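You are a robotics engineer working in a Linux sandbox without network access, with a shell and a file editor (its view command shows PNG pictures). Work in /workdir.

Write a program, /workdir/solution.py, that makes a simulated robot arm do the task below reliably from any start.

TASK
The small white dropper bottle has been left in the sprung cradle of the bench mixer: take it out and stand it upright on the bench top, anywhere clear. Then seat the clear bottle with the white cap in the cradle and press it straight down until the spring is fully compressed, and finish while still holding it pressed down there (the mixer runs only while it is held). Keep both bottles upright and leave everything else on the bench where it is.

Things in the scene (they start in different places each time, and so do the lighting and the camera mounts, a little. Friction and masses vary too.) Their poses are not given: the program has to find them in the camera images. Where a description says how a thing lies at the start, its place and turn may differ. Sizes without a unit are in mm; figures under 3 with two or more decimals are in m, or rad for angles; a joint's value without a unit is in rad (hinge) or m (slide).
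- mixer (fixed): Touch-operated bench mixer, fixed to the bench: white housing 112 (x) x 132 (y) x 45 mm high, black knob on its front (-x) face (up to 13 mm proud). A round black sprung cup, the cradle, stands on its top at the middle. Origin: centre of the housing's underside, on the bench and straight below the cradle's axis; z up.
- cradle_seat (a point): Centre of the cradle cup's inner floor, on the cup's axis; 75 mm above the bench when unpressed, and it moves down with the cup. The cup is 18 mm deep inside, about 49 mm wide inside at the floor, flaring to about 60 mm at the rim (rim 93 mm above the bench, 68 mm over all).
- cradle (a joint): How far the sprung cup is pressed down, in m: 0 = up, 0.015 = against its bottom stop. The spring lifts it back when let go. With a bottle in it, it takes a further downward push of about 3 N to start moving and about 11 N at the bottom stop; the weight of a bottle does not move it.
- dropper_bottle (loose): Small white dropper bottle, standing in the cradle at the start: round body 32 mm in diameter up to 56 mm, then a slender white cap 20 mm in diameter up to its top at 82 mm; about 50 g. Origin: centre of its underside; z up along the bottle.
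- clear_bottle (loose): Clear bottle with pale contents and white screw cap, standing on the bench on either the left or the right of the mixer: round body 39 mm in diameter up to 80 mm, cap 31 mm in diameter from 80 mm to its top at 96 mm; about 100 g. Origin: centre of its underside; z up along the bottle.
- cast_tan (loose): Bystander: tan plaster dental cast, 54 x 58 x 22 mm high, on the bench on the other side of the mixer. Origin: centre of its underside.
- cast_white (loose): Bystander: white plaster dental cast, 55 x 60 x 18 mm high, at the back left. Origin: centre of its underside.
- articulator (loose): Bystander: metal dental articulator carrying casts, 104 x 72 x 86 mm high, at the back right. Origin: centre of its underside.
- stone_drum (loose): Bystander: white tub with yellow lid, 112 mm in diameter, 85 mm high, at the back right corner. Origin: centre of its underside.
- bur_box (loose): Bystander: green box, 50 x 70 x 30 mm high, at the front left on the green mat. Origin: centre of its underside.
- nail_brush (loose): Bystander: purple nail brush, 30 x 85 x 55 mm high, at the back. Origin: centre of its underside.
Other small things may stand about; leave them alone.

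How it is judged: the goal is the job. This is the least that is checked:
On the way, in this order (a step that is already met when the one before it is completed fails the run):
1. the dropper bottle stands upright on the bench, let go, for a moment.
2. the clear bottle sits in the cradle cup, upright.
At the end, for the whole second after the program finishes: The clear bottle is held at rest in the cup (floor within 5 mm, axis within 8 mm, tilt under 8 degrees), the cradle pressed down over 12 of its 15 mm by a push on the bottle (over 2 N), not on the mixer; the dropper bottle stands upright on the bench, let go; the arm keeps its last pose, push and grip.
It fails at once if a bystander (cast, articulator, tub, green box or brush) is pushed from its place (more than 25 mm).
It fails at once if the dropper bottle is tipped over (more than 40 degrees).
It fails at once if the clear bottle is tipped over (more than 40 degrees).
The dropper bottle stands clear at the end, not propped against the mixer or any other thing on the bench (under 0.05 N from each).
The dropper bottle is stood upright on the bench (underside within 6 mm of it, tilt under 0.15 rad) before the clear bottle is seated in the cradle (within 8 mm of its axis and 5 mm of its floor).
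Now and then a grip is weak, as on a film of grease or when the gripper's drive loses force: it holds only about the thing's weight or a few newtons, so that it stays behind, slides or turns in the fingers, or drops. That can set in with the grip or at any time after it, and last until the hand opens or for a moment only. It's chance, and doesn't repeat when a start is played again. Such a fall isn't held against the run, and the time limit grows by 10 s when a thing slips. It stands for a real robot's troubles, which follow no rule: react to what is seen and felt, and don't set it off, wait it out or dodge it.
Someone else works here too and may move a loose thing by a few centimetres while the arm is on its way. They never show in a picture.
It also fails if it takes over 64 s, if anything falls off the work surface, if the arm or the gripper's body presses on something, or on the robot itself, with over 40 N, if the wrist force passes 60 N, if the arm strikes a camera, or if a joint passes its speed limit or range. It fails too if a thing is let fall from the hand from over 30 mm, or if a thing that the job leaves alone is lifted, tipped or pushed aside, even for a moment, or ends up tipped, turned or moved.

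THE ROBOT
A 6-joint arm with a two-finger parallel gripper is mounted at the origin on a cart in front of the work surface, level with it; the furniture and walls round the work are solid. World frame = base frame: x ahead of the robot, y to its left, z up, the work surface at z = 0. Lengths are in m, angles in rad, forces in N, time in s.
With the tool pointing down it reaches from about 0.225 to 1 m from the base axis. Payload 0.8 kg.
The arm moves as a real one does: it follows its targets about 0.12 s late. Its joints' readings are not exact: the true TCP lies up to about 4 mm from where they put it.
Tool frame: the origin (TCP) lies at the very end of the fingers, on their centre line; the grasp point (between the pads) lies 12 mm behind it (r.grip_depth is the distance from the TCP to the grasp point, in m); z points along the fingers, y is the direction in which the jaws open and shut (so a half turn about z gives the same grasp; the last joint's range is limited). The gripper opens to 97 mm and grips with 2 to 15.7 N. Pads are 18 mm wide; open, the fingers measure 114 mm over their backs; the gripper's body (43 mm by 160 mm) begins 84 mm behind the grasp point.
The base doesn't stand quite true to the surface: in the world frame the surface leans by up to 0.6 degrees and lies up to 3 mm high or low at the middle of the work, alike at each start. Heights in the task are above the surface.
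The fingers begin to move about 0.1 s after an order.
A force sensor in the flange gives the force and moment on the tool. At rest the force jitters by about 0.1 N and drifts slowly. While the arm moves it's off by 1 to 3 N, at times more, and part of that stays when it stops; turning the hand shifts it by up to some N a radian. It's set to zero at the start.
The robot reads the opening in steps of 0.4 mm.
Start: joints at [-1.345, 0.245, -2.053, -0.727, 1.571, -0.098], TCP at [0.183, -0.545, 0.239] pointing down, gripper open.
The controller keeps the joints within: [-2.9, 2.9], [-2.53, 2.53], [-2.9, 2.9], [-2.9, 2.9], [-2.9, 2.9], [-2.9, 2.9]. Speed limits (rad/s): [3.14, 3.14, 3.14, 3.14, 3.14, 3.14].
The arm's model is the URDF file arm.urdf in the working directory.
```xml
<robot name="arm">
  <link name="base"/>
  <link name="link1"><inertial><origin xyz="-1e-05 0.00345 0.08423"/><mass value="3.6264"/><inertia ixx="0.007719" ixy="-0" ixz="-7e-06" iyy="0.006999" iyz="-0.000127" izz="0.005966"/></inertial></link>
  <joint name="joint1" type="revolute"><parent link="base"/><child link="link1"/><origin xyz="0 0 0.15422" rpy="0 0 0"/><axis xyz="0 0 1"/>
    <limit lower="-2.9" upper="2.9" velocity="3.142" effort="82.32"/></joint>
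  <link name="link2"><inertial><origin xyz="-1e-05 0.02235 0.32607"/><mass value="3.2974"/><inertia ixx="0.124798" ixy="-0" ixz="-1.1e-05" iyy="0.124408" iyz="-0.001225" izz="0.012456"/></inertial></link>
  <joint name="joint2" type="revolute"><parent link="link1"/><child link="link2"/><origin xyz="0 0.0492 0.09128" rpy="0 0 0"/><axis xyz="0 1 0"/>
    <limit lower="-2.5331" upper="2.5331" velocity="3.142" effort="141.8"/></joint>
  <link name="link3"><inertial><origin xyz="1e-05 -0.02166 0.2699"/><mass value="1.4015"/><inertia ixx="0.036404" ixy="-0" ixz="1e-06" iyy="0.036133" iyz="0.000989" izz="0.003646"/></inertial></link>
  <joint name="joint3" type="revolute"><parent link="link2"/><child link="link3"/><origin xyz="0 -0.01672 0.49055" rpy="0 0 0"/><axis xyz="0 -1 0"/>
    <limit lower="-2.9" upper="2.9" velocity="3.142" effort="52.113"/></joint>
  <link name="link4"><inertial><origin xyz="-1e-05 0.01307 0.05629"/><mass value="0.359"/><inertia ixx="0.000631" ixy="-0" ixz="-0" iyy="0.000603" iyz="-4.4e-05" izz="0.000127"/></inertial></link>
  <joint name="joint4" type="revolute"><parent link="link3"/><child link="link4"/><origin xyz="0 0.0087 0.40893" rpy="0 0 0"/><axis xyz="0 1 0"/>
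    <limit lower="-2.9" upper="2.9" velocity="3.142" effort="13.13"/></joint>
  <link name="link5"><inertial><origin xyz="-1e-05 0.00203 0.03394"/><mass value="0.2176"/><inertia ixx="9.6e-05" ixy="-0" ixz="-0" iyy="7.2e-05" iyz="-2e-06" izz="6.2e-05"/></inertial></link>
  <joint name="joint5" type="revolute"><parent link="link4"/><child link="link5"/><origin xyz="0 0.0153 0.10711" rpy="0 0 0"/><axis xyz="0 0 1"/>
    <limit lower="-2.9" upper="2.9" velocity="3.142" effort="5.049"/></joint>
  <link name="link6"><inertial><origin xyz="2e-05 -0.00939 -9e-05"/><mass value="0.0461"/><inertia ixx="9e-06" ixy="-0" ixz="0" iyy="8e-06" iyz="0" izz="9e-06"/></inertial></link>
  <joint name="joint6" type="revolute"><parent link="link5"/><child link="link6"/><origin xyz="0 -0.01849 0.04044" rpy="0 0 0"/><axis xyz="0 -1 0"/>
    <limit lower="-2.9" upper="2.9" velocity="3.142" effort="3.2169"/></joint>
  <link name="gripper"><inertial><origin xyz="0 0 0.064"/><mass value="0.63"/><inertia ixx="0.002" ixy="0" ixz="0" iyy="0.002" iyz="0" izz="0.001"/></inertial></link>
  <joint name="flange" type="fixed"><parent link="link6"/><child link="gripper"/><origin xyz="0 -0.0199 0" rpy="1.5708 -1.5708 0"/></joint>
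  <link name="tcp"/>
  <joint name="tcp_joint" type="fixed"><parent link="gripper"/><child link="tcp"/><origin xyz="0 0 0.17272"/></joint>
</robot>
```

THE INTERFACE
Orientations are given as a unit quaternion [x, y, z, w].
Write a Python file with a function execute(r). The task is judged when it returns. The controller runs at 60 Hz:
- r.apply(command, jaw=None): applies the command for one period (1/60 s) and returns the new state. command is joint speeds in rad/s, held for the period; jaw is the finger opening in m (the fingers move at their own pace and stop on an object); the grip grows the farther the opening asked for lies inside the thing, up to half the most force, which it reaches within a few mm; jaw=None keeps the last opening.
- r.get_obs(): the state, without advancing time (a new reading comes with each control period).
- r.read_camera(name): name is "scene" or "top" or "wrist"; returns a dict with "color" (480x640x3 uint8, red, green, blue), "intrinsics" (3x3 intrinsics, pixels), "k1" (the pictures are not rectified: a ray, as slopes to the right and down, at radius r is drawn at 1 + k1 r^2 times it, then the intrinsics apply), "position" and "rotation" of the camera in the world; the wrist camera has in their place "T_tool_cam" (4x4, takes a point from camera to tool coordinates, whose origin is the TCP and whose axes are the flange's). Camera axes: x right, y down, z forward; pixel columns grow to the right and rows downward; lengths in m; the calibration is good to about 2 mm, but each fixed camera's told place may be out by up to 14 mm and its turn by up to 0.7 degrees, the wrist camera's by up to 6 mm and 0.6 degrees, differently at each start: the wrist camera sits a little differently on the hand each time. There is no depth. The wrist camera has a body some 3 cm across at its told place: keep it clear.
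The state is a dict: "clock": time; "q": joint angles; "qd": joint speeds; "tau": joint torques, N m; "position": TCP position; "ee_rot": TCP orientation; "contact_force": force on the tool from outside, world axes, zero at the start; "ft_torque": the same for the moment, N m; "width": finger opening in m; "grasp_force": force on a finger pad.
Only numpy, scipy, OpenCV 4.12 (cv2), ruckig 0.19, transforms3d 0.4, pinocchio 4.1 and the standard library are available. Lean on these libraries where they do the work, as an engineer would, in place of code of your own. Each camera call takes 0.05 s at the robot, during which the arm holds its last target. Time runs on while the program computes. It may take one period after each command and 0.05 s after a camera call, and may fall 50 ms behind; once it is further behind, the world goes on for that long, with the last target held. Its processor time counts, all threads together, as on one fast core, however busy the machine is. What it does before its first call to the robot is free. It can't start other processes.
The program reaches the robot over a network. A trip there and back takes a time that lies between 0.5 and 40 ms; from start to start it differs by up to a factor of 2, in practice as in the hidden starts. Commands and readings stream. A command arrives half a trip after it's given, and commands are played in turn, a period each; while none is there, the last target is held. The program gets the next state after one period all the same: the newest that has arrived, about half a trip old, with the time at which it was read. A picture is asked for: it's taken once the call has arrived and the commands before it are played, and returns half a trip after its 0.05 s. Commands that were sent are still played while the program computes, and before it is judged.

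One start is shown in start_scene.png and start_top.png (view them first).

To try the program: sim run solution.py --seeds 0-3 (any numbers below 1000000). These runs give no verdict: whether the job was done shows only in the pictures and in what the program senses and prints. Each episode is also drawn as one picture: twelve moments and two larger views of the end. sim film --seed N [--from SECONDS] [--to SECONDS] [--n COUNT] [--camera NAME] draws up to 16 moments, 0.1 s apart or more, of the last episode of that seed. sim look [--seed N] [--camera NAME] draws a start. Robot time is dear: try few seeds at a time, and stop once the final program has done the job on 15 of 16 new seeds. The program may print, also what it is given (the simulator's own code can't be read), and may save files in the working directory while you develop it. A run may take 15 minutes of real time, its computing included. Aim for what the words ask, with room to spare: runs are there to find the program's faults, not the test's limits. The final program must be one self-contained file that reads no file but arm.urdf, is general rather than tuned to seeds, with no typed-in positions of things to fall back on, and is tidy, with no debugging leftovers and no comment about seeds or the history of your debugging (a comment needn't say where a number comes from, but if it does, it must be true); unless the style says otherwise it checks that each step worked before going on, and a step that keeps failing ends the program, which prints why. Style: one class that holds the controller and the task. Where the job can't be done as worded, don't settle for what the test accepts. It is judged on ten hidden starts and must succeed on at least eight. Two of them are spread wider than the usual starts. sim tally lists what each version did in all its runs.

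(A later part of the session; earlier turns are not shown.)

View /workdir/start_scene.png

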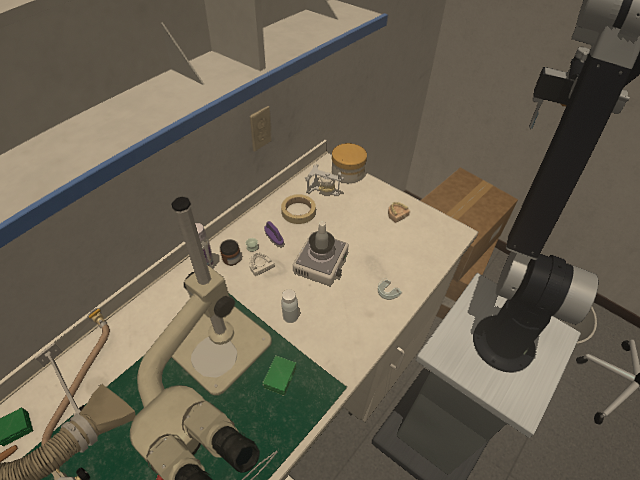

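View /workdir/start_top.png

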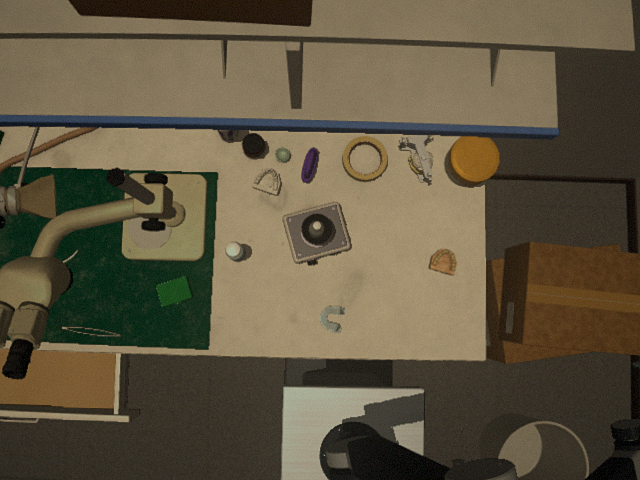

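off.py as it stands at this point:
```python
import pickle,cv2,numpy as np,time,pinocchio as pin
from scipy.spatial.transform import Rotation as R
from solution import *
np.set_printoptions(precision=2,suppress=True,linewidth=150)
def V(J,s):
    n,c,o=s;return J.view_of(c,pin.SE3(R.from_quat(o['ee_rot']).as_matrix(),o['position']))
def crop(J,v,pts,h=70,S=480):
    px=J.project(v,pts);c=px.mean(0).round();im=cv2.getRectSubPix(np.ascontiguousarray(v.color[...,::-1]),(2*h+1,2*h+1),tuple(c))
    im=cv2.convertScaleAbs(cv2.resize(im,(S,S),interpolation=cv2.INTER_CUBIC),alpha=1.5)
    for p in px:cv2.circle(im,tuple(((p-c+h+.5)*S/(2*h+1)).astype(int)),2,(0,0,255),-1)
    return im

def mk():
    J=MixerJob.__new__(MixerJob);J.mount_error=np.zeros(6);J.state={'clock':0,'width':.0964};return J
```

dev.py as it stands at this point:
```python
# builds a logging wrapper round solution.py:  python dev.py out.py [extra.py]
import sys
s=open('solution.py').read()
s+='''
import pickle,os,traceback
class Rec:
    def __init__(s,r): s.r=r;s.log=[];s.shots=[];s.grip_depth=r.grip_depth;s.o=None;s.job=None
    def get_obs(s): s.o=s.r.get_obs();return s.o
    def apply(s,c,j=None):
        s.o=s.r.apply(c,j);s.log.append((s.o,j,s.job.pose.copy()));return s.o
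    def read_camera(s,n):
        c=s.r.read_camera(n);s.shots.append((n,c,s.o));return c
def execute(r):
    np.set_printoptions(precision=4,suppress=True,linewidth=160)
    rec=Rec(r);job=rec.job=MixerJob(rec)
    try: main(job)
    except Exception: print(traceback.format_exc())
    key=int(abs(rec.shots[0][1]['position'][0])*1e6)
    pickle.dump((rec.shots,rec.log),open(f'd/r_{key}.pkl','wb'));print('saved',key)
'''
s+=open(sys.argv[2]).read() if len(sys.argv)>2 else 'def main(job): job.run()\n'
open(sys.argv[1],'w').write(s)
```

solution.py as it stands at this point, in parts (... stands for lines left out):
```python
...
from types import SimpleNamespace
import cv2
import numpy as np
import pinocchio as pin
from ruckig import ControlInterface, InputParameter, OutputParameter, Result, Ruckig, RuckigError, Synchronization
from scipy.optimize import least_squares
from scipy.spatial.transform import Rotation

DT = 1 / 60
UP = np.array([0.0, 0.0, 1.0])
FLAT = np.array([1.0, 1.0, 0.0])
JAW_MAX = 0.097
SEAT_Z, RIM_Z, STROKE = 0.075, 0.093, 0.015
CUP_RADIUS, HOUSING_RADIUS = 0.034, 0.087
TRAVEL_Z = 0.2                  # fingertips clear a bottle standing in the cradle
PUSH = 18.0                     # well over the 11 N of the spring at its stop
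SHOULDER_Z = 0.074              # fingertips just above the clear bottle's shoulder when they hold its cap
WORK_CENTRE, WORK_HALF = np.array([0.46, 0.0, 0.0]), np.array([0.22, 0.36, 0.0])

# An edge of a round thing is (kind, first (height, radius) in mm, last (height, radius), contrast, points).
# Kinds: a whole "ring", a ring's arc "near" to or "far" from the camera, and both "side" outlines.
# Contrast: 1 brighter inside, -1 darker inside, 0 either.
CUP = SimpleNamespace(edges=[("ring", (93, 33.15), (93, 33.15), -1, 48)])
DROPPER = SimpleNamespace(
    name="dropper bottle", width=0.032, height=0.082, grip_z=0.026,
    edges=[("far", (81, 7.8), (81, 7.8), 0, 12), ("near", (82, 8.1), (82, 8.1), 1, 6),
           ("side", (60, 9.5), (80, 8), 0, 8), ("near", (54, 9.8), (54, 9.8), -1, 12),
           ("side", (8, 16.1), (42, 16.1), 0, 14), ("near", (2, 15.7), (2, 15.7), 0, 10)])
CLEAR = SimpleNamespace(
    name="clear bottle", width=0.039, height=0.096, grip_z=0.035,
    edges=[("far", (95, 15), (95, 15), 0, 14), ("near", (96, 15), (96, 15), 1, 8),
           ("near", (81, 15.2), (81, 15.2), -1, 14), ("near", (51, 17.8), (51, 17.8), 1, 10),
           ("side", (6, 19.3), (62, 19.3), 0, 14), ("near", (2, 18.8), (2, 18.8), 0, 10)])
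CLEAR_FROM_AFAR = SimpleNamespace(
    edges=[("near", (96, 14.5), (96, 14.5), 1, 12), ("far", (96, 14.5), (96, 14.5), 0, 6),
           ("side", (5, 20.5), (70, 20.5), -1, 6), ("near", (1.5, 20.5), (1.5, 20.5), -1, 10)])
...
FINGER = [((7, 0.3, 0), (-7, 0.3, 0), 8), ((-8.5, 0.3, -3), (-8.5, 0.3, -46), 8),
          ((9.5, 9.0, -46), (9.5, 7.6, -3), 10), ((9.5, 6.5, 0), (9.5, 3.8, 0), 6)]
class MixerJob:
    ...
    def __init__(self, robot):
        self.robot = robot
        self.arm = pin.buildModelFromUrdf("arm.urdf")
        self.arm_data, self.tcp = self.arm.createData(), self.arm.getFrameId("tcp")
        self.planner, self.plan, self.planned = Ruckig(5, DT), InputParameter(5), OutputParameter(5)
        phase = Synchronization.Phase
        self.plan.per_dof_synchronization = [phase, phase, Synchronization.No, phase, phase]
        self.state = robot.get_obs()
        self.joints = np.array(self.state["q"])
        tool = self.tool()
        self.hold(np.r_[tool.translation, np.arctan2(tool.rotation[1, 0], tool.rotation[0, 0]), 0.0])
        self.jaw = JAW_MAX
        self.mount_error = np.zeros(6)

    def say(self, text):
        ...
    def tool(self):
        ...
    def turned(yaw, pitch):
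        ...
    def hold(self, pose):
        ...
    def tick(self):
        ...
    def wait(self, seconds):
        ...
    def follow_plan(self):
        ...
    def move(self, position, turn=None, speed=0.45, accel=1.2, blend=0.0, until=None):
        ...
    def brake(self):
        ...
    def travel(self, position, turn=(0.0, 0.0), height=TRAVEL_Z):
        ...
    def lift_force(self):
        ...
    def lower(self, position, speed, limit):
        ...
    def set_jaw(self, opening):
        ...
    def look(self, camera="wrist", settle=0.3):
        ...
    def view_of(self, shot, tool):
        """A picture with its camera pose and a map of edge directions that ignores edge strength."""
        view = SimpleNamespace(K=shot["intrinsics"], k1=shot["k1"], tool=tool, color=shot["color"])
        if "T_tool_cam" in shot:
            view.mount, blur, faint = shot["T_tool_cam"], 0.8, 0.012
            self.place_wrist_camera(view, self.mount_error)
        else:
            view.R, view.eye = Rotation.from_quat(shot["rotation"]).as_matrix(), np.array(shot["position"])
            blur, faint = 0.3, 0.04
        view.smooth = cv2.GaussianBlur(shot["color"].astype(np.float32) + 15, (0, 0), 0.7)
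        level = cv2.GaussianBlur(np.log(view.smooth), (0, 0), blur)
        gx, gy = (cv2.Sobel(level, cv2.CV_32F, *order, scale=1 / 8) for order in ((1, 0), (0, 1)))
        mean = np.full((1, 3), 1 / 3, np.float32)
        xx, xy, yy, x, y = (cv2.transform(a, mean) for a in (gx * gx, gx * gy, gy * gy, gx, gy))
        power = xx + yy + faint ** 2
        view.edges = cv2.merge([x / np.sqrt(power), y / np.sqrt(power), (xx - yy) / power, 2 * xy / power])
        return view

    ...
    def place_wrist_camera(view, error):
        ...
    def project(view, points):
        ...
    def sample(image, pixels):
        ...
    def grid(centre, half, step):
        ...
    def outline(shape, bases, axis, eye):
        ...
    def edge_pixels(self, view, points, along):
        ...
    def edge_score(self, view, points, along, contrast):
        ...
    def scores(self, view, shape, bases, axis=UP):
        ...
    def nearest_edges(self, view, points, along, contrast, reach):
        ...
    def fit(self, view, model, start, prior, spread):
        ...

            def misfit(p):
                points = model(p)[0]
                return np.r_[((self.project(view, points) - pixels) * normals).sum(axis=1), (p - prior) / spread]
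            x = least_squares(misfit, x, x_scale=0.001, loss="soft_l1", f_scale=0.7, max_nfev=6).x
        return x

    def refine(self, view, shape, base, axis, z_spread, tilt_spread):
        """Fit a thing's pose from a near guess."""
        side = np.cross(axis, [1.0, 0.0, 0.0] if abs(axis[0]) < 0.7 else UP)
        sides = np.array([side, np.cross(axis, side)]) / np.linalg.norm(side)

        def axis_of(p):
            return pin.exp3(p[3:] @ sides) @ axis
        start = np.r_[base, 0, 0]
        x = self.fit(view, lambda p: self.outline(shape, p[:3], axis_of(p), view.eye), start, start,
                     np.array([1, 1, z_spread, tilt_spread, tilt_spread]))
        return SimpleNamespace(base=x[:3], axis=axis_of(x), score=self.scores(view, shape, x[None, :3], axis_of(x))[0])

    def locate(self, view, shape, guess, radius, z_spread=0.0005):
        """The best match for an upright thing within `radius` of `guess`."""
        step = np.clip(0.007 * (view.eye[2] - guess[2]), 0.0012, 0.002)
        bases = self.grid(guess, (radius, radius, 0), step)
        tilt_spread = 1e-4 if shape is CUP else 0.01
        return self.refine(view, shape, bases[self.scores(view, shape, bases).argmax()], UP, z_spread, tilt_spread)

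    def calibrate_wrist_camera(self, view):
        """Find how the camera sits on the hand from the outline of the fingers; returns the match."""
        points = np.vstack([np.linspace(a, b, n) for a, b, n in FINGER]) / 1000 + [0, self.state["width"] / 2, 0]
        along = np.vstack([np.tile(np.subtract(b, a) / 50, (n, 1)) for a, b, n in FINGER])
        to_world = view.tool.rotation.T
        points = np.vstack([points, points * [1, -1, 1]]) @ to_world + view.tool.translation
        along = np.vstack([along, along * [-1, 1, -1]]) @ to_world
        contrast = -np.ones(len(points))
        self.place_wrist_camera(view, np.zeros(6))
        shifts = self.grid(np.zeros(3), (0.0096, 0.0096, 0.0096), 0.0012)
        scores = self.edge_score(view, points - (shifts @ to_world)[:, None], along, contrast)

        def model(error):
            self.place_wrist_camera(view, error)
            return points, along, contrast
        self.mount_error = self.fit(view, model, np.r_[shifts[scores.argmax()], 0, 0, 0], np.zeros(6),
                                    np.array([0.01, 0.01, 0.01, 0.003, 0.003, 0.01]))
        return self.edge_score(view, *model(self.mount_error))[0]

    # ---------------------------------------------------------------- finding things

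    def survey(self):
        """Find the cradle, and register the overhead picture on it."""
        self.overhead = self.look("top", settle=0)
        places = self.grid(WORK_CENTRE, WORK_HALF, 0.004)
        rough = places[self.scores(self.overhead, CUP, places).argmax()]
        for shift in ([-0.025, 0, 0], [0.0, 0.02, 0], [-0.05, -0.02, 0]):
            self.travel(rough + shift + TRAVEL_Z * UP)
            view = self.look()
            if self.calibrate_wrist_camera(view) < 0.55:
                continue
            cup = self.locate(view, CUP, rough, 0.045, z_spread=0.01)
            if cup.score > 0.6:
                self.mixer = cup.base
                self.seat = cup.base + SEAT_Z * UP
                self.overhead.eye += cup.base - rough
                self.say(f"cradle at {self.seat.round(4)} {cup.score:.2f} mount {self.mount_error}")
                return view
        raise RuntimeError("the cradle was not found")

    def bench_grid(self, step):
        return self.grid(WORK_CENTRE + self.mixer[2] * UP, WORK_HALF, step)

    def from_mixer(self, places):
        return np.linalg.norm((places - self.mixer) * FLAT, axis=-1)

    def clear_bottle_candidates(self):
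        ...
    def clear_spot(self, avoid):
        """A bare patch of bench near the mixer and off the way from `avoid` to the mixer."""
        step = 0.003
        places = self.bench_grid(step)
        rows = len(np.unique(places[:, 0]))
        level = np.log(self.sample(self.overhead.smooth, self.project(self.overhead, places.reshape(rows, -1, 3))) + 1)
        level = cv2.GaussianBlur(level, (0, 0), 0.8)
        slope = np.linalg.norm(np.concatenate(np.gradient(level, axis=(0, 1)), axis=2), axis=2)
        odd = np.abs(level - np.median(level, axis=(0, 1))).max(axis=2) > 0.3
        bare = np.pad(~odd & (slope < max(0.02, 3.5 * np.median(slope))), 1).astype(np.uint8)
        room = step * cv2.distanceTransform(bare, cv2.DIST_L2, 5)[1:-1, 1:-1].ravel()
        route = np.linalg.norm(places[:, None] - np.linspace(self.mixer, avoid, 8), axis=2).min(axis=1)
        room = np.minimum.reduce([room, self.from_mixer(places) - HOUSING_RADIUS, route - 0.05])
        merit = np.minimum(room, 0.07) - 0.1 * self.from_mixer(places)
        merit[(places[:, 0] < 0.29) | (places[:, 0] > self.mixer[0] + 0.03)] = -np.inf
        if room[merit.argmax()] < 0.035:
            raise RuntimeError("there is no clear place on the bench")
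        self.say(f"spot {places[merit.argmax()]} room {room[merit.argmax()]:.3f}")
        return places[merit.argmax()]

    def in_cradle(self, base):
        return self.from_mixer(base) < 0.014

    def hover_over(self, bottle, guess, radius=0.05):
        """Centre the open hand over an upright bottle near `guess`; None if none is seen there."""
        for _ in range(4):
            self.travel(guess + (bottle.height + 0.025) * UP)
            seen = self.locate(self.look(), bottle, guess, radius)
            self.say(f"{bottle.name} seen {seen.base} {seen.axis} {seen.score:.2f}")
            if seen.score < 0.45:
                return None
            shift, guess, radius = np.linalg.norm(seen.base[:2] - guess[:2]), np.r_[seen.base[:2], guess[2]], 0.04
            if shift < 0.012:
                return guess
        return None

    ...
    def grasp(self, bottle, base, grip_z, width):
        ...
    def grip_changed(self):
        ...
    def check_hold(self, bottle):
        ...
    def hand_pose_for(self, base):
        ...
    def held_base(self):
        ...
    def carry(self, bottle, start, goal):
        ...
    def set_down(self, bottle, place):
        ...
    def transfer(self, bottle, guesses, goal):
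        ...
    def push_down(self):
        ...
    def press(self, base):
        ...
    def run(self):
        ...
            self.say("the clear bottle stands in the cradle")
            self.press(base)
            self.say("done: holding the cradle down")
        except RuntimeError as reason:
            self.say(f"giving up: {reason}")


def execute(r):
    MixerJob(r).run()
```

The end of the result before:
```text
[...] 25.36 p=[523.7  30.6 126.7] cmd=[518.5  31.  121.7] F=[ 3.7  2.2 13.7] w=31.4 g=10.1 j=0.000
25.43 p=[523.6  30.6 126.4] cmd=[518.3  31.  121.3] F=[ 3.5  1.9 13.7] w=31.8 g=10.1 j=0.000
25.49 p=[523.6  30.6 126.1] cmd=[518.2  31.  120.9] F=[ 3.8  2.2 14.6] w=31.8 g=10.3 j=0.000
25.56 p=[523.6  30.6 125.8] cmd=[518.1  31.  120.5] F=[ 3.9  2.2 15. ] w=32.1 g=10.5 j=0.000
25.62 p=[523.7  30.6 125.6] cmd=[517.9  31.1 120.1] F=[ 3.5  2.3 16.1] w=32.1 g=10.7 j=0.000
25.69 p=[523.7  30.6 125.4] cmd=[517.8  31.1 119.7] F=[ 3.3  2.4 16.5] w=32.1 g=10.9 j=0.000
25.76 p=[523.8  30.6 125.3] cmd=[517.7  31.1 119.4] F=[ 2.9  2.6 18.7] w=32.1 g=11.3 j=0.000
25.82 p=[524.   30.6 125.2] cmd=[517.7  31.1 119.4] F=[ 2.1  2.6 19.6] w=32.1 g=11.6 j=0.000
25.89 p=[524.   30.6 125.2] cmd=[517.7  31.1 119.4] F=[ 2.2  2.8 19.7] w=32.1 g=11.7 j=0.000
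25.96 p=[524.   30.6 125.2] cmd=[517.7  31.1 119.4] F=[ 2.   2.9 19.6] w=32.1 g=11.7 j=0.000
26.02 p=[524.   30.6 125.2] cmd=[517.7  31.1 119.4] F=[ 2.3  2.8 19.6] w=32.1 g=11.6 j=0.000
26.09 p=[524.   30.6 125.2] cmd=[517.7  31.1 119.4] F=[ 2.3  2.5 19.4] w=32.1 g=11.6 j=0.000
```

```bash
cd /workdir; python - <<'E'
import pickle,cv2,numpy as np
D=pickle.load(open('d/p0.pkl','rb'))
a=cv2.resize(D['top']['color'][150:290,90:250,::-1],None,fx=5,fy=5,interpolation=cv2.INTER_CUBIC)
b=cv2.resize(D['scene']['color'][240:380,130:290,::-1],None,fx=5,fy=5,interpolation=cv2.INTER_CUBIC)
cv2.imwrite('m.png',np.hstack([a,b]))
E
cat > fp.py <<'E'
from off import *
import glob
J=mk()
for f in sorted(glob.glob('d/r_*.pkl')):
    S,L=pickle.load(open(f,'rb'))
    W=[s for s in S if s[0]=='wrist']
    J.state=W[0][2];J.calibrate_wrist_camera(V(J,W[0]));out=[]
    # hover views: score of the wrong bottle type under the hand, and best of either type elsewhere
    for s in W:
        z=s[2]['position'][2]
        if not .095<z<.125 or s[2]['width']<.05 or (out and len(out)>=4):continue
        v=V(J,s);p=s[2]['position']*[1,1,0]+[0,0,-.003]
        if z<.11 and abs(z-.104)>.003:continue
        here=[J.locate(v,sh,p,.02).score for sh in(DROPPER,CLEAR)]
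        G=J.grid(p+[.04,0,0],(.1,.14,0),.002);G=G[np.linalg.norm(G-p,axis=1)>.04]
        el=[J.refine(v,sh,G[J.scores(v,sh,G).argmax()],UP,.0005,.01).score for sh in(DROPPER,CLEAR)]
        out.append((round(z*1e3),np.array(here),np.array(el)))
    print(f,*[f'z{a} here{b} else{c}' for a,b,c in out])
E
python fp.py
```

View /workdir/m.png

```text
d/r_314044.pkl z103 here[0.82 0.28] else[0.44 0.54] z120 here[0.35 0.94] else[0.31 0.24] z117 here[0.36 0.9 ] else[0.3  0.25]
d/r_318766.pkl z103 here[0.8  0.23] else[0.36 0.21] z120 here[0.29 0.89] else[0.31 0.35]
d/r_320790.pkl z104 here[0.76 0.23] else[0.36 0.24] z121 here[0.3  0.88] else[0.3  0.29]
d/r_321089.pkl z104 here[0.86 0.31] else[0.39 0.27] z121 here[0.37 0.96] else[0.37 0.18]
d/r_322397.pkl z101 here[0.85 0.26] else[0.32 0.2 ] z119 here[0.39 0.93] else[0.3  0.22]
d/r_322808.pkl z102 here[0.82 0.28] else[0.38 0.47] z120 here[0.29 0.99] else[0.29 0.18]
d/r_325081.pkl z103 here[0.84 0.32] else[0.43 0.53] z121 here[0.23 0.91] else[0.34 0.35] z118 here[0.34 0.97] else[0.28 0.18]
d/r_326690.pkl z102 here[0.88 0.24] else[0.49 0.55] z120 here[0.36 0.9 ] else[0.26 0.18]
d/r_330125.pkl z104 here[0.84 0.31] else[0.44 0.4 ] z120 here[0.34 0.98] else[0.29 0.22]
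d/r_335013.pkl z118 here[0.34 0.96] else[0.35 0.23] z116 here[0.36 0.94] else[0.33 0.17]
d/r_335665.pkl z103 here[0.81 0.29] else[0.28 0.81] z120 here[0.27 0.89] else[0.32 0.22]
d/r_338246.pkl z103 here[0.9  0.28] else[0.36 0.25] z120 here[0.39 0.9 ] else[0.29 0.2 ]
d/r_340737.pkl z105 here[0.83 0.24] else[0.43 0.45] z119 here[0.37 0.9 ] else[0.23 0.16]
d/r_341438.pkl z115 here[0.34 0.86] else[0.31 0.19] z114 here[0.2  0.11] else[0.31 0.95] z115 here[0.3  0.36] else[0.38 0.17] z115 here[0.34 0.85] else[0.38 0.18]
d/r_345216.pkl z118 here[0.42 0.89] else[0.34 0.2 ]
d/r_345944.pkl z104 here[0.76 0.25] else[0.46 0.45] z121 here[0.2  0.24] else[0.28 0.31] z117 here[0.34 0.94] else[0.31 0.3 ]
d/r_349280.pkl z101 here[0.74 0.18] else[0.33 0.26] z119 here[0.33 0.78] else[0.28 0.25] z115 here[0.31 0.83] else[0.26 0.23]
d/r_351638.pkl z102 here[0.24 0.19] else[0.3  0.22] z118 here[0.78 0.28] else[0.34 0.2 ] z122 here[0.3  0.84] else[0.38 0.38]
```

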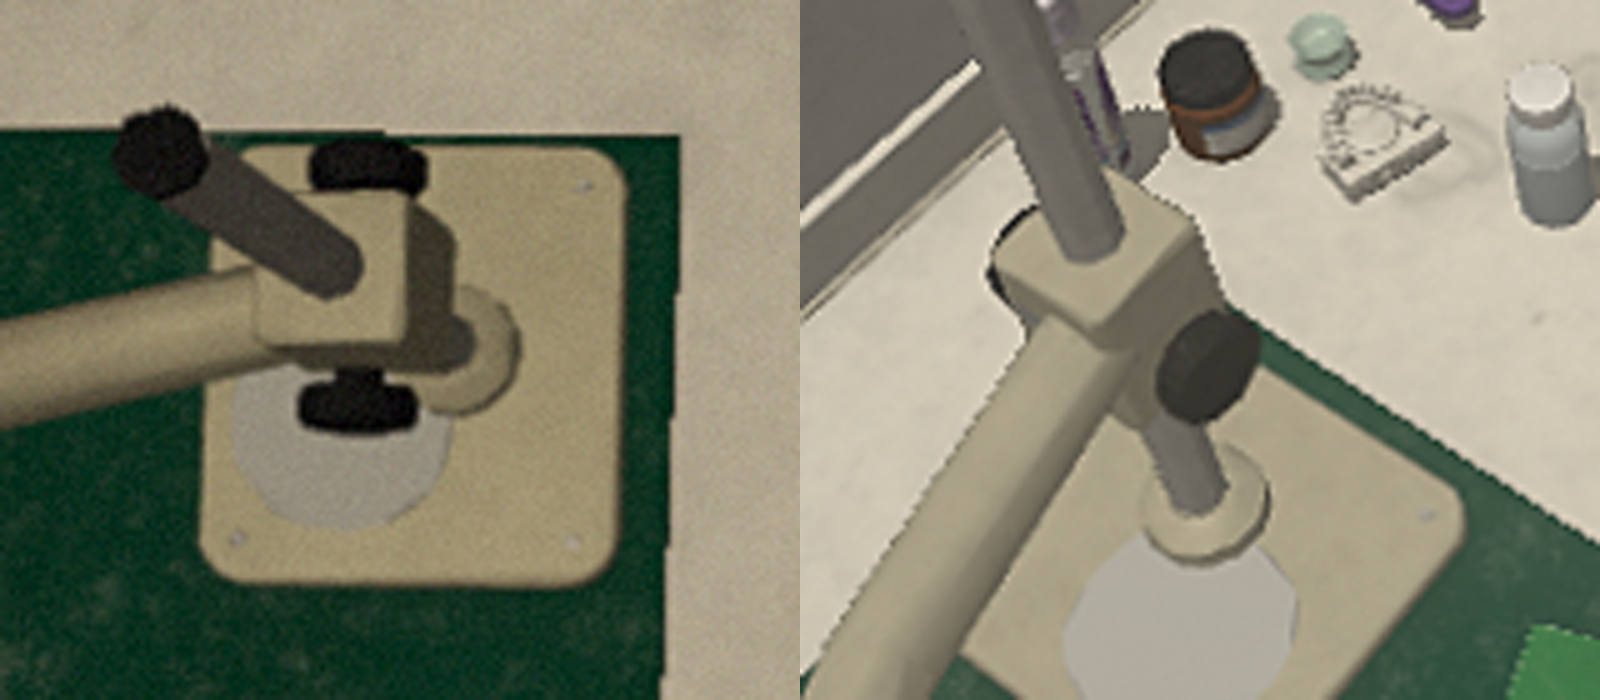

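```bash
cd /workdir; python - <<'E'
s=open('solution.py').read()
def rep(a,b):
    global s
    assert s.count(a)==1,a
    s=s.replace(a,b)
rep('''PUSH = 18.0                     # well over the 11 N of the spring at its stop
''','''LEFT_LIMIT = 0.26               # farther left the hand is turned, to keep its long body from the microscope
FULL_GRIP = 7.85                # pad force of a sound grip
PUSH = 15.5                     # well over the 11 N of the spring at its stop
GOOD_MATCH, WEAK_MATCH = 0.58, 0.4
''')
rep("np.array([0.46, 0.0, 0.0]), np.array([0.22, 0.36, 0.0])","np.array([0.45, 0.0, 0.0]), np.array([0.21, 0.345, 0.0])")
rep(", tool=tool, color=shot[\"color\"])",", tool=tool)")
a=s.index('    def locate(');b=s.index('    def calibrate_wrist')
s=s[:a]+'''    def best_match(self, view, shape, options, z_spread):
        """Refine the best of the poses in `options`, a list of (bases, axis)."""
        rated = [(self.scores(view, shape, bases, axis), bases, axis) for bases, axis in options]
        scores, bases, axis = max(rated, key=lambda option: option[0].max())
        return self.refine(view, shape, bases[scores.argmax()], axis, z_spread)

    def locate(self, view, shape, guess, radius, z_spread=0.0005):
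        """The best match for an upright thing within `radius` of `guess`."""
        step = np.clip(0.007 * (view.eye[2] - guess[2]), 0.0012, 0.002)
        return self.best_match(view, shape, [(self.grid(guess, (radius, radius, 0), step), UP)], z_spread)

    def locate_bottle(self, view, bottle, guess, radius, z_spread=0.0005):
        """As `locate`, but a bottle in the cradle may lean on the cup's side."""
        if not self.in_cradle(guess):
            return self.locate(view, bottle, guess, radius, z_spread)
        seen = self.locate(view, bottle, self.seat, 0.014, z_spread)
        if seen.score > 0.7:
            return seen
        tilts = [t for t in self.grid(np.zeros(3), (0.36, 0.36, 0), 0.06) if 0.03 < np.linalg.norm(t) < 0.37]
        options = [(self.grid(self.seat + bottle.width / 2 * np.linalg.norm(t) * UP, (0.01, 0.01, 0), 0.002),
                    pin.exp3(t) @ UP) for t in tilts]
        return max(seen, self.best_match(view, bottle, options, 0.002), key=lambda match: match.score)

'''+s[b:]
rep("def refine(self, view, shape, base, axis, z_spread, tilt_spread):","def refine(self, view, shape, base, axis, z_spread):")
a=s.index('        side = np.cross(axis');b=s.index('        return SimpleNamespace(base=x[:3]')
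s=s[:a]+'''        def axis_of(p):
            return pin.exp3(np.r_[p[3:], 0]) @ axis
        start, tilt_spread = np.r_[base, 0, 0], 1e-4 if shape is CUP else 0.01
        x = self.fit(view, lambda p: self.outline(shape, p[:3], axis_of(p), view.eye), start, start,
                     np.array([1, 1, z_spread, tilt_spread, tilt_spread]))
'''+s[b:]
a=s.index('    # ---------------------------------------------------------------- finding');b=s.index('    def bench_grid')
s=s[:a]+'''    # ---------------------------------------------------------------- finding things

    def survey(self):
        """Find the cradle, calibrate the wrist camera and register the overhead picture on the cradle."""
        self.overhead = self.look("top", settle=0)
        places = self.grid(WORK_CENTRE, WORK_HALF, 0.004)
        rough = places[self.scores(self.overhead, CUP, places).argmax()]
        for shift in ([-0.025, 0, 0], [0.0, 0.02, 0], [-0.05, -0.02, 0]):
            self.travel(rough + shift + TRAVEL_Z * UP)
            view = self.look()
            if self.calibrate_wrist_camera(view) > GOOD_MATCH:
                cup = self.locate(view, CUP, rough, 0.045, z_spread=0.01)
                if cup.score > GOOD_MATCH:
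                    self.mixer, self.seat = cup.base, cup.base + SEAT_Z * UP
                    self.overhead.eye += cup.base - rough
                    return
        raise RuntimeError("the cradle and the fingers could not be made out in the wrist camera")

'''+s[b:]
rep('''        self.say(f"spot {places[merit.argmax()]} room {room[merit.argmax()]:.3f}")
''','')
rep('''        self.mount_error = np.zeros(6)

''','''        self.mount_error = np.zeros(6)      # shift and turn of the wrist camera from its told place
        self.overhead = self.mixer = self.seat = self.held = None

''')
a=s.index('    def hover_over')
s=s[:a]+'''    def hover_over(self, bottle, guess):
        """Bring the hand over a bottle that stands near `guess`. Returns its pose, or None if none is seen."""
        other_views = [np.array([-0.04, 0.0, 0.03])]        # moves the hand's shadow off the bottle
        offset = np.zeros(3)
        for _ in range(5):
            turn = (-np.pi / 2 if guess[1] > LEFT_LIMIT else 0.0, 0.0)
            self.travel(guess + offset + (bottle.height + 0.025) * UP, turn)
            seen = self.locate_bottle(self.look(), bottle, guess, 0.06)
            if seen.score < GOOD_MATCH:
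                if not other_views:
                    break
                offset = other_views.pop()
                continue
            seen.middle = np.r_[(seen.base + bottle.height / 2 * seen.axis)[:2], guess[2]]
            if np.linalg.norm(seen.middle - guess) < 0.012:
                return seen
            guess = seen.middle
        return None

    def find(self, bottle, guesses):
        for guess in guesses:
            seen = self.hover_over(bottle, guess)
            if seen:
                return seen
        raise RuntimeError(f"the {bottle.name} is not to be seen standing anywhere; it may have fallen over")

    # ---------------------------------------------------------------- handling

    def grasp(self, bottle, place, grip_z, width):
        """From above, close on the bottle at `place` with the fingertips `grip_z` over its base. True if held."""
        room = JAW_MAX if self.in_cradle(place) else 2 * (self.from_mixer(place) - CUP_RADIUS - 0.02)
        self.jaw = np.clip(room, 0.058, bottle.width + 0.04)
        self.move(np.r_[place[:2], self.pose[2]], blend=0.002)
        if self.lower(place + grip_z * UP, 0.11, 6.0):
            self.say(f"something is in the way of the {bottle.name}")
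            return False
        seen = self.locate_bottle(self.look(), bottle, place, 0.014, z_spread=0.002)
        if seen.score < WEAK_MATCH:
            self.say(f"the {bottle.name} is not between the fingers")
            return False
        offset = (seen.base + (grip_z + 0.015) * seen.axis - self.state["position"]) * FLAT
        if np.linalg.norm(offset) > 0.0015:
            self.move(self.pose[:3] + offset, speed=0.05)
        self.set_jaw(0.0)
        if abs(self.state["width"] - width) > 0.004:
            self.say(f"the fingers closed to {1000 * self.state['width']:.0f} mm, not on the {bottle.name}")
            return False
        self.note_hold(seen, self.tool())
        return True

    def note_hold(self, seen, tool):
        """Keep the held bottle's pose in the tool frame; the pads centre it sideways."""
        axis = tool.rotation.T @ seen.axis * [1, 0, 1]
        self.held = SimpleNamespace(base=tool.actInv(seen.base) * [1, 0, 1], axis=axis / np.linalg.norm(axis),
                                    width=self.state["width"])

    def grip_changed(self):
        return abs(self.state["width"] - self.held.width) > 0.003

    def check_hold(self, bottle):
        """Look how the bottle sits in the fingers now; it may have slid or swung. False if it is gone."""
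        view, held, pivot = self.look(settle=0.2), self.held, -0.015 * UP
        if self.state["width"] < 0.01:
            return False
        rotation = view.tool.rotation

        def options(pitches):
            for swing in (pin.exp3(np.array([0, pitch, 0.0])) for pitch in pitches):
                axis = swing @ held.axis
                slides = np.outer(np.arange(-0.02, 0.06, 0.0015), -axis)[:, None]
                shifts = slides + np.outer(np.arange(-0.0045, 0.005, 0.0015), [1, 0, 0])
                bases = pivot + swing @ (held.base - pivot) + shifts.reshape(-1, 3)
                yield bases @ rotation.T + view.tool.translation, rotation @ axis
        seen = self.best_match(view, bottle, options([0]), 0.002)
        if seen.score < 0.65:
            seen = self.best_match(view, bottle, options(np.arange(-0.5, 0.51, 0.05)), 0.002)
        if seen.score > WEAK_MATCH:
            self.note_hold(seen, view.tool)
        self.held.width = self.state["width"]
        return self.held.width > 0.01

    def hand_pose_for(self, base):
        """TCP position and turn that put the held bottle upright at `base`."""
        lean = np.arctan2(self.held.axis[0], -self.held.axis[2])
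        turn = (self.pose[3], -lean if abs(lean) > 0.06 else 0.0)
        return base - self.turned(*turn) @ self.held.base, turn

    def carry(self, bottle, start, goal):
        """Bring the held bottle over `goal`, or keep it over `start` if the grip fails there.

        Returns the place that it hangs over, or None if it has left the hand.
        """
        grip_z = self.held.base[2]
        self.move(self.pose[:3] + 0.01 * UP, speed=0.08, accel=0.6)
        if not self.check_hold(bottle):
            return None
        if self.held.base[2] > grip_z + 0.004 or self.state["grasp_force"] < 0.8 * FULL_GRIP:
            self.say(f"the grip on the {bottle.name} is weak; taking it anew")
            return start
        for _ in range(5):
            end, turn = self.hand_pose_for(goal + (0.026 if self.in_cradle(goal) else 0.014) * UP)
            top = self.hand_pose_for(self.mixer + (RIM_Z + 0.028) * UP)[0][2]
            legs = [(np.r_[self.pose[:2], top], 0.02), (np.r_[end[:2], top], 0.008), (end, 0.0)]
            if any(self.move(leg, turn, speed=0.35, accel=1.0, blend=blend, until=self.grip_changed)
                   for leg, blend in legs):
                self.say(f"the {bottle.name} is slipping")
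                self.brake()
            if not self.check_hold(bottle):
                return None
            for place in (goal, start):
                if np.linalg.norm((self.pose[:3] - place) * FLAT) < 0.03:
                    return place
        raise RuntimeError(f"the {bottle.name} keeps slipping")

    def set_down(self, place):
        """Lower the held bottle until it stands on `place`."""
        end, turn = self.hand_pose_for(place)
        self.move(np.r_[end[:2], self.pose[2]], turn, speed=0.05)
        if self.pose[2] < end[2] + 0.008 or not self.lower(end + 0.007 * UP, 0.06, 5.0):
            self.wait(0.15)
            self.lower(end - 0.006 * UP, 0.012, 2.5)
        self.wait(0.1)

    def transfer(self, bottle, guesses, goal):
        """Move a bottle that stands at one of `guesses` to `goal`. Returns where it is then seen to stand."""
        for _ in range(6):
            seen = self.find(bottle, guesses)
            start = seen.middle
            if np.linalg.norm(start - goal) < (0.007 if self.in_cradle(goal) else 0.04) and seen.axis[2] > np.cos(0.1):
                return start
            beside_housing = not self.in_cradle(start) and self.from_mixer(start) < HOUSING_RADIUS + 0.065
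            guesses = [start]
            if self.grasp(bottle, start, HOUSING_Z + 0.007 if beside_housing else bottle.grip_z, bottle.width):
                place = self.carry(bottle, start, goal)
                if place is None:
                    self.say(f"the {bottle.name} has left the hand")
                    guesses = sorted([start, goal], key=lambda p: np.linalg.norm(p[:2] - self.pose[:2]))
                else:
                    self.set_down(place)
                    guesses = [place]
            self.set_jaw(max(self.jaw, bottle.width + 0.025))
        raise RuntimeError(f"the {bottle.name} could not be moved")

    def push_down(self):
        """Push the held bottle down to the cradle's stop. If that fails, let the spring up and return False."""
        zero, start = self.lift_force(), np.array(self.state["position"])

        def push():
            return self.lift_force() - zero

        def sunk():
            return start[2] - self.state["position"][2]

        for _ in range(round(6 / DT)):
            if push() > PUSH or sunk() > STROKE + 0.01 or self.grip_changed():
                break
            drift = start[:2] - self.state["position"][:2]       # the arm yields sideways under load
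            self.hold(self.pose + np.r_[0.05 * drift, -DT * (0.012 if push() < 10 else 0.006), 0, 0])
            self.tick()
        self.wait(0.3)
        settled = sunk()
        seen = self.locate(self.look(), CLEAR, self.seat - STROKE * UP, 0.008, z_spread=0.003)
        self.wait(0.1)
        firm = push() > PUSH - 2.5 and abs(sunk() - settled) < 0.0005 and not self.grip_changed()
        down = sunk() > STROKE - 0.002 and seen.base[2] < self.seat[2] - STROKE + 0.003
        upright = seen.score > WEAK_MATCH and seen.axis[2] > np.cos(0.1) and self.from_mixer(seen.base) < 0.007
        if firm and down and upright:
            self.say(f"pushing with {push():.1f} N; the hand went down {1000 * sunk():.1f} mm")
            return True
        self.say(f"the press did not hold (firm: {firm}, down: {down}, upright: {upright})")
        if push() > 2:
            self.move(start, speed=0.02, until=lambda: push() < 2)
            self.hold(np.r_[self.state["position"], self.pose[3:]])
        return False

    def press(self, place):
        """Take the seated bottle by its cap, so that its shoulder backs up the fingertips, and press it."""
        for _ in range(4):
            if self.grasp(CLEAR, place, SHOULDER_Z, CAP_WIDTH) and self.push_down():
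                return
            self.set_jaw(0.065)
            place = self.transfer(CLEAR, [self.seat], self.seat)
        raise RuntimeError("the cradle could not be pressed to its stop")

    def run(self):
        try:
            self.survey()
            candidates = self.clear_bottle_candidates()
            self.transfer(DROPPER, [self.seat], self.clear_spot(candidates[0]))
            self.say("the dropper bottle stands on the bench")
            place = self.transfer(CLEAR, candidates, self.seat)
            self.say("the clear bottle stands in the cradle")
            self.press(place)
            self.say("done: holding the cradle down")
        except RuntimeError as reason:
            self.say(f"giving up: {reason}")


def execute(r):
    MixerJob(r).run()
'''
rep("CUP_RADIUS, HOUSING_RADIUS = 0.034, 0.087","CUP_RADIUS, HOUSING_RADIUS, HOUSING_Z = 0.034, 0.087, 0.045\nCAP_WIDTH = 0.031")
open('solution.py','w').write(s)

d=open('dev.py').read()
d=d.replace("def execute(r):\n    np.set","""_bm=MixerJob.best_match
def bm(s,v,sh,o,z):
    m=_bm(s,v,sh,o,z)
    s.say(f"   match {getattr(sh,'name','cup')[:5]} {m.base} ax {m.axis[:2]} {m.score:.2f} tool {v.tool.actInv(m.base)} w {s.state['width']*1e3:.1f} g {s.state['grasp_force']:.1f}");return m
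MixerJob.best_match=bm
def execute(r):
    np.set""").replace("    key=int(","""    W=[(o['clock'],o['grasp_force']) for k,(o,j,_) in enumerate(rec.log) if j==0 and .015<o['width']<.042 and k>20 and abs(rec.log[k-6][0]['width']-o['width'])<.001 and o['grasp_force']<6.5 and rec.log[k-20][1]==0]
    if W:print('WEAK',W[0],W[-1])
    key=int(""")
open('dev.py','w').write(d)
E
sed -i 's/v.color/v.smooth.clip(0,255).astype("uint8")/' off.py
cat > x3.py <<'E'
# fault injection: loosen the jaws briefly at chosen moments
PLAN={0:('dropper','lift',9),1:('clear','lift',9),2:('dropper','end',9),3:('clear','end',9),4:('clear','mid',3),5:('dropper','mid',3),6:('yaw',None,0)}
def main(J):
    global LEFT_LIMIT
    k=int(open('d/case').read());who,when,n=PLAN[k];print('case',PLAN[k])
    if who=='yaw':LEFT_LIMIT=.1
    st=dict(left=None,cur=None);ap=J.robot.apply;carry=J.carry
    def c(b,s,g):
        st.update(cur=b.name,z0=J.pose[2],s=s,g=g);r=carry(b,s,g);st['cur']=None;return r
    J.carry=c
    def apply(cmd,j):
        if st['left'] is None and st['cur'] and st['cur'].startswith(who):
            dg=np.linalg.norm((J.state['position']-st['g'])[:2]);ds=np.linalg.norm((J.state['position']-st['s'])[:2])
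            if when=='lift' and J.pose[2]>st['z0']+.004 or when=='mid' and ds>.03 or when=='end' and dg<.004 and J.state['position'][2]<st['g'][2]+(.07 if who=='clear' else .055):
                st['left']=n;st['w']=J.state['width']+(.002 if n>5 else .001);J.say('INJECT')
        if st['left']:st['left']-=1;j=st['w']
        return ap(cmd,j)
    J.robot.apply=apply
    J.run()
E
python dev.py t.py x3.py; for c in 0 3 4; do echo $c > d/case; sim run t.py --seeds $((20+c)) | grep -v -E "drawn|1 run"; done
```

```text
seed 20: ran (33.57 s, 1.79 s of it while the program computed)
  peaks (forces smoothed over 0.04 s; joint_speed as a share of its limit): {'wrist_N': 16.11, 'joint_speed': 0.39}; upsets: ['clear_bottle was moved 26 mm at 4.9 s']
  printed:
    case ('dropper', 'lift', 9)
    [  2.3 s]    match cup [ 0.4653 -0.0311 -0.0031] ax [0. 0.] 0.98 tool [ 0.0256 -0.0148  0.2041] w 96.4 g 0.0
    [  3.6 s]    match dropp [ 0.4652 -0.0348  0.072 ] ax [-0.0019 -0.0082] 0.62 tool [-0.0005  0.0037  0.107 ] w 96.4 g 0.0
    [  3.6 s]    match dropp [ 0.4661 -0.0348  0.0751] ax [-0.0576 -0.0108] 0.47 tool [0.0004 0.0037 0.1038] w 96.4 g 0.0
    [  5.2 s]    match dropp [ 0.4654 -0.0353  0.0728] ax [ 0.0053 -0.0041] 0.63 tool [-0.0014  0.      0.0265] w 71.8 g 0.0
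    [  5.2 s]    match dropp [ 0.4651 -0.0353  0.0727] ax [ 0.0503 -0.0006] 0.49 tool [-0.0018  0.0001  0.0265] w 71.8 g 0.0
    [  6.1 s] INJECT
    [  6.5 s]    match dropp [ 0.4656 -0.0348  0.074 ] ax [ 0.019  -0.0047] 0.64 tool [0.0024 0.0001 0.0327] w 30.3 g 7.8
    [  6.5 s]    match dropp [ 0.4656 -0.0348  0.074 ] ax [ 0.019  -0.0047] 0.64 tool [0.0024 0.0001 0.0327] w 30.3 g 7.8
    [  6.5 s] the grip on the dropper bottle is weak; taking it anew
    [  9.1 s]    match dropp [ 0.4666 -0.0349  0.072 ] ax [ 0.0007 -0.0071] 0.62 tool [ 0.0016 -0.0007  0.1073] w 57.0 g 0.0
    [  9.1 s]    match dropp [ 0.4575 -0.0388  0.0748] ax [0.2416 0.1171] 0.49 tool [-0.0075  0.0032  0.1045] w 57.0 g 0.0
    [ 10.6 s]    match dropp [ 0.4666 -0.0351  0.0729] ax [ 0.0046 -0.0047] 0.62 tool [-0.0016 -0.0011  0.0266] w 71.8 g 0.0
    [ 10.6 s]    match dropp [ 0.466  -0.0352  0.0717] ax [ 0.0653 -0.0018] 0.55 tool [-0.0023 -0.0011  0.0277] w 71.8 g 0.0
    [ 12.2 s]    match dropp [ 0.4648 -0.0341  0.0817] ax [ 0.0072 -0.004 ] 0.69 tool [0.0009 0.0001 0.0255] w 31.4 g 7.8
    [ 14.2 s]    match dropp [0.3745 0.1264 0.013 ] ax [-0.0049 -0.005 ] 0.84 tool [0.0007 0.0002 0.0259] w 31.4 g 7.8
    [ 17.0 s]    match dropp [ 0.3728  0.1264 -0.0029] ax [-0.0015 -0.0004] 0.70 tool [ 0.0014 -0.0003  0.1067] w 57.0 g 0.0
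    [ 17.0 s] the dropper bottle stands on the bench
    [ 19.0 s]    match clear [ 0.4647  0.2438 -0.0046] ax [ 0.0027 -0.003 ] 0.87 tool [-0.0208 -0.0152  0.125 ] w 57.0 g 0.0
    [ 19.8 s]    match clear [ 0.4653  0.2442 -0.0049] ax [-0.0022 -0.0033] 0.87 tool [0.0002 0.0001 0.1227] w 57.0 g 0.0
    [ 21.2 s]    match clear [ 0.4656  0.2437 -0.0069] ax [-0.0064 -0.0016] 0.85 tool [-0.0002  0.0008  0.0396] w 79.1 g 0.0
    [ 22.4 s]    match clear [0.465  0.2441 0.0019] ax [-0.0056  0.0001] 0.85 tool [-0.0002  0.0002  0.0396] w 37.9 g 7.8
    [ 24.7 s]    match clear [ 0.466  -0.0311  0.0987] ax [-0.0077  0.0011] 0.86 tool [-0.0002  0.0002  0.0396] w 37.9 g 7.8
    [ 27.9 s]    match clear [ 0.4661 -0.0313  0.0715] ax [-0.0047 -0.0066] 0.86 tool [0.0013 0.0002 0.121 ] w 63.9 g 0.0
    [ 27.9 s] the clear bottle stands in the cradle
    [ 28.9 s]    match clear [ 0.4655 -0.0314  0.0703] ax [-0.0053 -0.0045] 0.90 tool [-0.0022 -0.0003  0.0773] w 79.1 g 0.0
    [ 32.2 s]    match clear [ 0.4664 -0.0317  0.0543] ax [-0.0066 -0.006 ] 0.87 tool [ 0.     -0.0006  0.0757] w 30.7 g 7.8
    [ 32.3 s] pushing with 15.8 N; the hand went down 15.5 mm
    [ 32.3 s] done: holding the cradle down
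    WEAK (6.025, 5.210371800239955) (6.325, 0.0)
    saved 352688
seed 23: ran (26.7 s, 0.66 s of it while the program computed)
  peaks (forces smoothed over 0.04 s; joint_speed as a share of its limit): {'wrist_N': 15.72, 'joint_speed': 0.38}; upsets: ['clear_bottle was moved 27 mm at 1.1 s']
  printed:
    case ('clear', 'end', 9)
    [  2.2 s]    match cup [ 0.5086 -0.0166 -0.0039] ax [ 0. -0.] 0.99 tool [ 0.0249 -0.0093  0.205 ] w 96.4 g 0.0
    [  3.3 s]    match dropp [ 0.5112 -0.0145  0.0712] ax [ 0.0066 -0.0024] 0.71 tool [ 0.0021 -0.0021  0.1069] w 96.4 g 0.0
    [  4.7 s]    match dropp [ 0.5114 -0.0145  0.072 ] ax [ 0.0141 -0.0047] 0.74 tool [-0.0013 -0.0004  0.0259] w 71.8 g 0.0
    [  5.9 s]    match dropp [ 0.5088 -0.0141  0.0804] ax [ 0.0195 -0.003 ] 0.75 tool [-0.0006 -0.      0.0255] w 31.8 g 7.8
    [  8.1 s]    match dropp [0.3473 0.1988 0.0123] ax [ 0.0078 -0.0036] 0.84 tool [-0.0008  0.0002  0.0258] w 31.8 g 7.8
    [ 10.8 s]    match dropp [ 0.3456  0.1983 -0.0039] ax [0.0077 0.0025] 0.79 tool [ 0.0012 -0.0008  0.1066] w 57.0 g 0.0
    [ 10.8 s] the dropper bottle stands on the bench
    [ 13.4 s]    match clear [ 0.5168 -0.1825 -0.0041] ax [-0.0009 -0.0092] 0.92 tool [ 0.0195 -0.0188  0.1235] w 57.0 g 0.0
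    [ 14.2 s]    match clear [ 0.5178 -0.1823 -0.0038] ax [-0.0018 -0.0093] 0.91 tool [ 0.0007 -0.001   0.1211] w 57.0 g 0.0
    [ 15.7 s]    match clear [ 0.5178 -0.1824 -0.0052] ax [-0.0037 -0.0096] 0.87 tool [-0.0004 -0.0006  0.0364] w 79.1 g 0.0
    [ 16.8 s]    match clear [ 0.5179 -0.1827  0.0048] ax [-0.0055 -0.0082] 0.88 tool [-0.0004 -0.0003  0.0365] w 37.9 g 7.8
    [ 18.5 s] INJECT
    [ 18.8 s]    match clear [ 0.509  -0.0165  0.069 ] ax [-0.0038 -0.0129] 0.93 tool [-0.001  -0.0002  0.0657] w 38.6 g 0.0
    [ 20.9 s]    match clear [ 0.5093 -0.0166  0.0711] ax [ 0.001  -0.0138] 0.93 tool [0.0013 0.0002 0.1198] w 63.9 g 0.0
    [ 20.9 s] the clear bottle stands in the cradle
    [ 21.9 s]    match clear [ 0.5086 -0.0166  0.07  ] ax [ 0.004  -0.0111] 0.92 tool [-0.0024 -0.0002  0.0767] w 79.1 g 0.0
    [ 25.3 s]    match clear [ 0.5091 -0.0172  0.0554] ax [ 0.001  -0.0102] 0.93 tool [-0.0011 -0.0012  0.074 ] w 30.7 g 7.8
    [ 25.4 s] pushing with 15.5 N; the hand went down 15.7 mm
    [ 25.4 s] done: holding the cradle down
    WEAK (18.8083, 0.0) (18.8083, 0.0)
    saved 328163
seed 24: ran (27.82 s, 0.53 s of it while the program computed)
  peaks (forces smoothed over 0.04 s; joint_speed as a share of its limit): {'wrist_N': 15.88, 'joint_speed': 0.44}; upsets: ['clear_bottle was moved 35 mm at 11.8 s']
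  printed:
    case ('clear', 'mid', 3)
    [  2.2 s]    match cup [ 0.496  -0.0308 -0.003 ] ax [-0. -0.] 0.99 tool [0.0363 0.0169 0.2042] w 96.4 g 0.0
    [  3.3 s]    match dropp [ 0.4969 -0.0312  0.0719] ax [-0.0004 -0.0071] 0.95 tool [0.0005 0.0008 0.1072] w 96.4 g 0.0
    [  4.7 s]    match dropp [ 0.4966 -0.0311  0.0721] ax [ 0.0031 -0.0068] 0.93 tool [-0.0017 -0.0007  0.0267] w 71.8 g 0.0
    [  6.0 s]    match dropp [ 0.4945 -0.0308  0.0817] ax [ 0.0044 -0.0092] 0.91 tool [ 0.001  -0.0001  0.0255] w 31.8 g 7.8
    [  8.0 s]    match dropp [ 0.3509 -0.0848  0.0134] ax [-0.0098 -0.0068] 0.92 tool [ 0.0012 -0.0002  0.0256] w 31.8 g 7.8
    [ 10.6 s]    match dropp [ 0.3488 -0.0843 -0.003 ] ax [-0.0047 -0.0073] 0.89 tool [0.0015 0.0001 0.1069] w 57.0 g 0.0
    [ 10.6 s] the dropper bottle stands on the bench
    [ 13.0 s]    match clear [ 0.4625  0.2142 -0.0035] ax [ 0.0054 -0.0112] 0.94 tool [-0.035   0.0109  0.1236] w 57.0 g 0.0
    [ 13.8 s]    match clear [ 0.4626  0.2144 -0.0036] ax [ 0.0006 -0.0136] 0.96 tool [-0.0008 -0.0001  0.1218] w 57.0 g 0.0
    [ 15.3 s]    match clear [ 0.4624  0.2141 -0.0058] ax [-0.0029 -0.014 ] 0.94 tool [-0.0011  0.0002  0.0389] w 79.1 g 0.0
    [ 16.4 s]    match clear [0.462  0.2144 0.0031] ax [-0.0047 -0.0111] 0.87 tool [-0.0007 -0.0004  0.0386] w 38.3 g 7.8
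    [ 17.4 s] INJECT
    [ 18.6 s]    match clear [ 0.4967 -0.031   0.0827] ax [0.0041 0.0012] 0.95 tool [-0.0017  0.0001  0.0548] w 37.9 g 7.8
    [ 21.6 s]    match clear [ 0.4974 -0.0307  0.0717] ax [-0.0002 -0.0174] 0.96 tool [0.0016 0.0003 0.1209] w 63.9 g 0.0
    [ 21.6 s] the clear bottle stands in the cradle
    [ 22.6 s]    match clear [ 0.4966 -0.0308  0.0705] ax [-0.0004 -0.0174] 0.98 tool [-0.0024 -0.0012  0.0771] w 79.1 g 0.0
    [ 26.4 s]    match clear [ 0.4974 -0.0311  0.0558] ax [-0.0066 -0.0123] 0.95 tool [-0.0001 -0.0013  0.0719] w 30.7 g 8.9
    [ 26.5 s] pushing with 16.2 N; the hand went down 18.0 mm
    [ 26.5 s] done: holding the cradle down
    WEAK (17.5167, 0.5659301055857213) (17.5667, 0.22615613589550776)
    saved 340595
```

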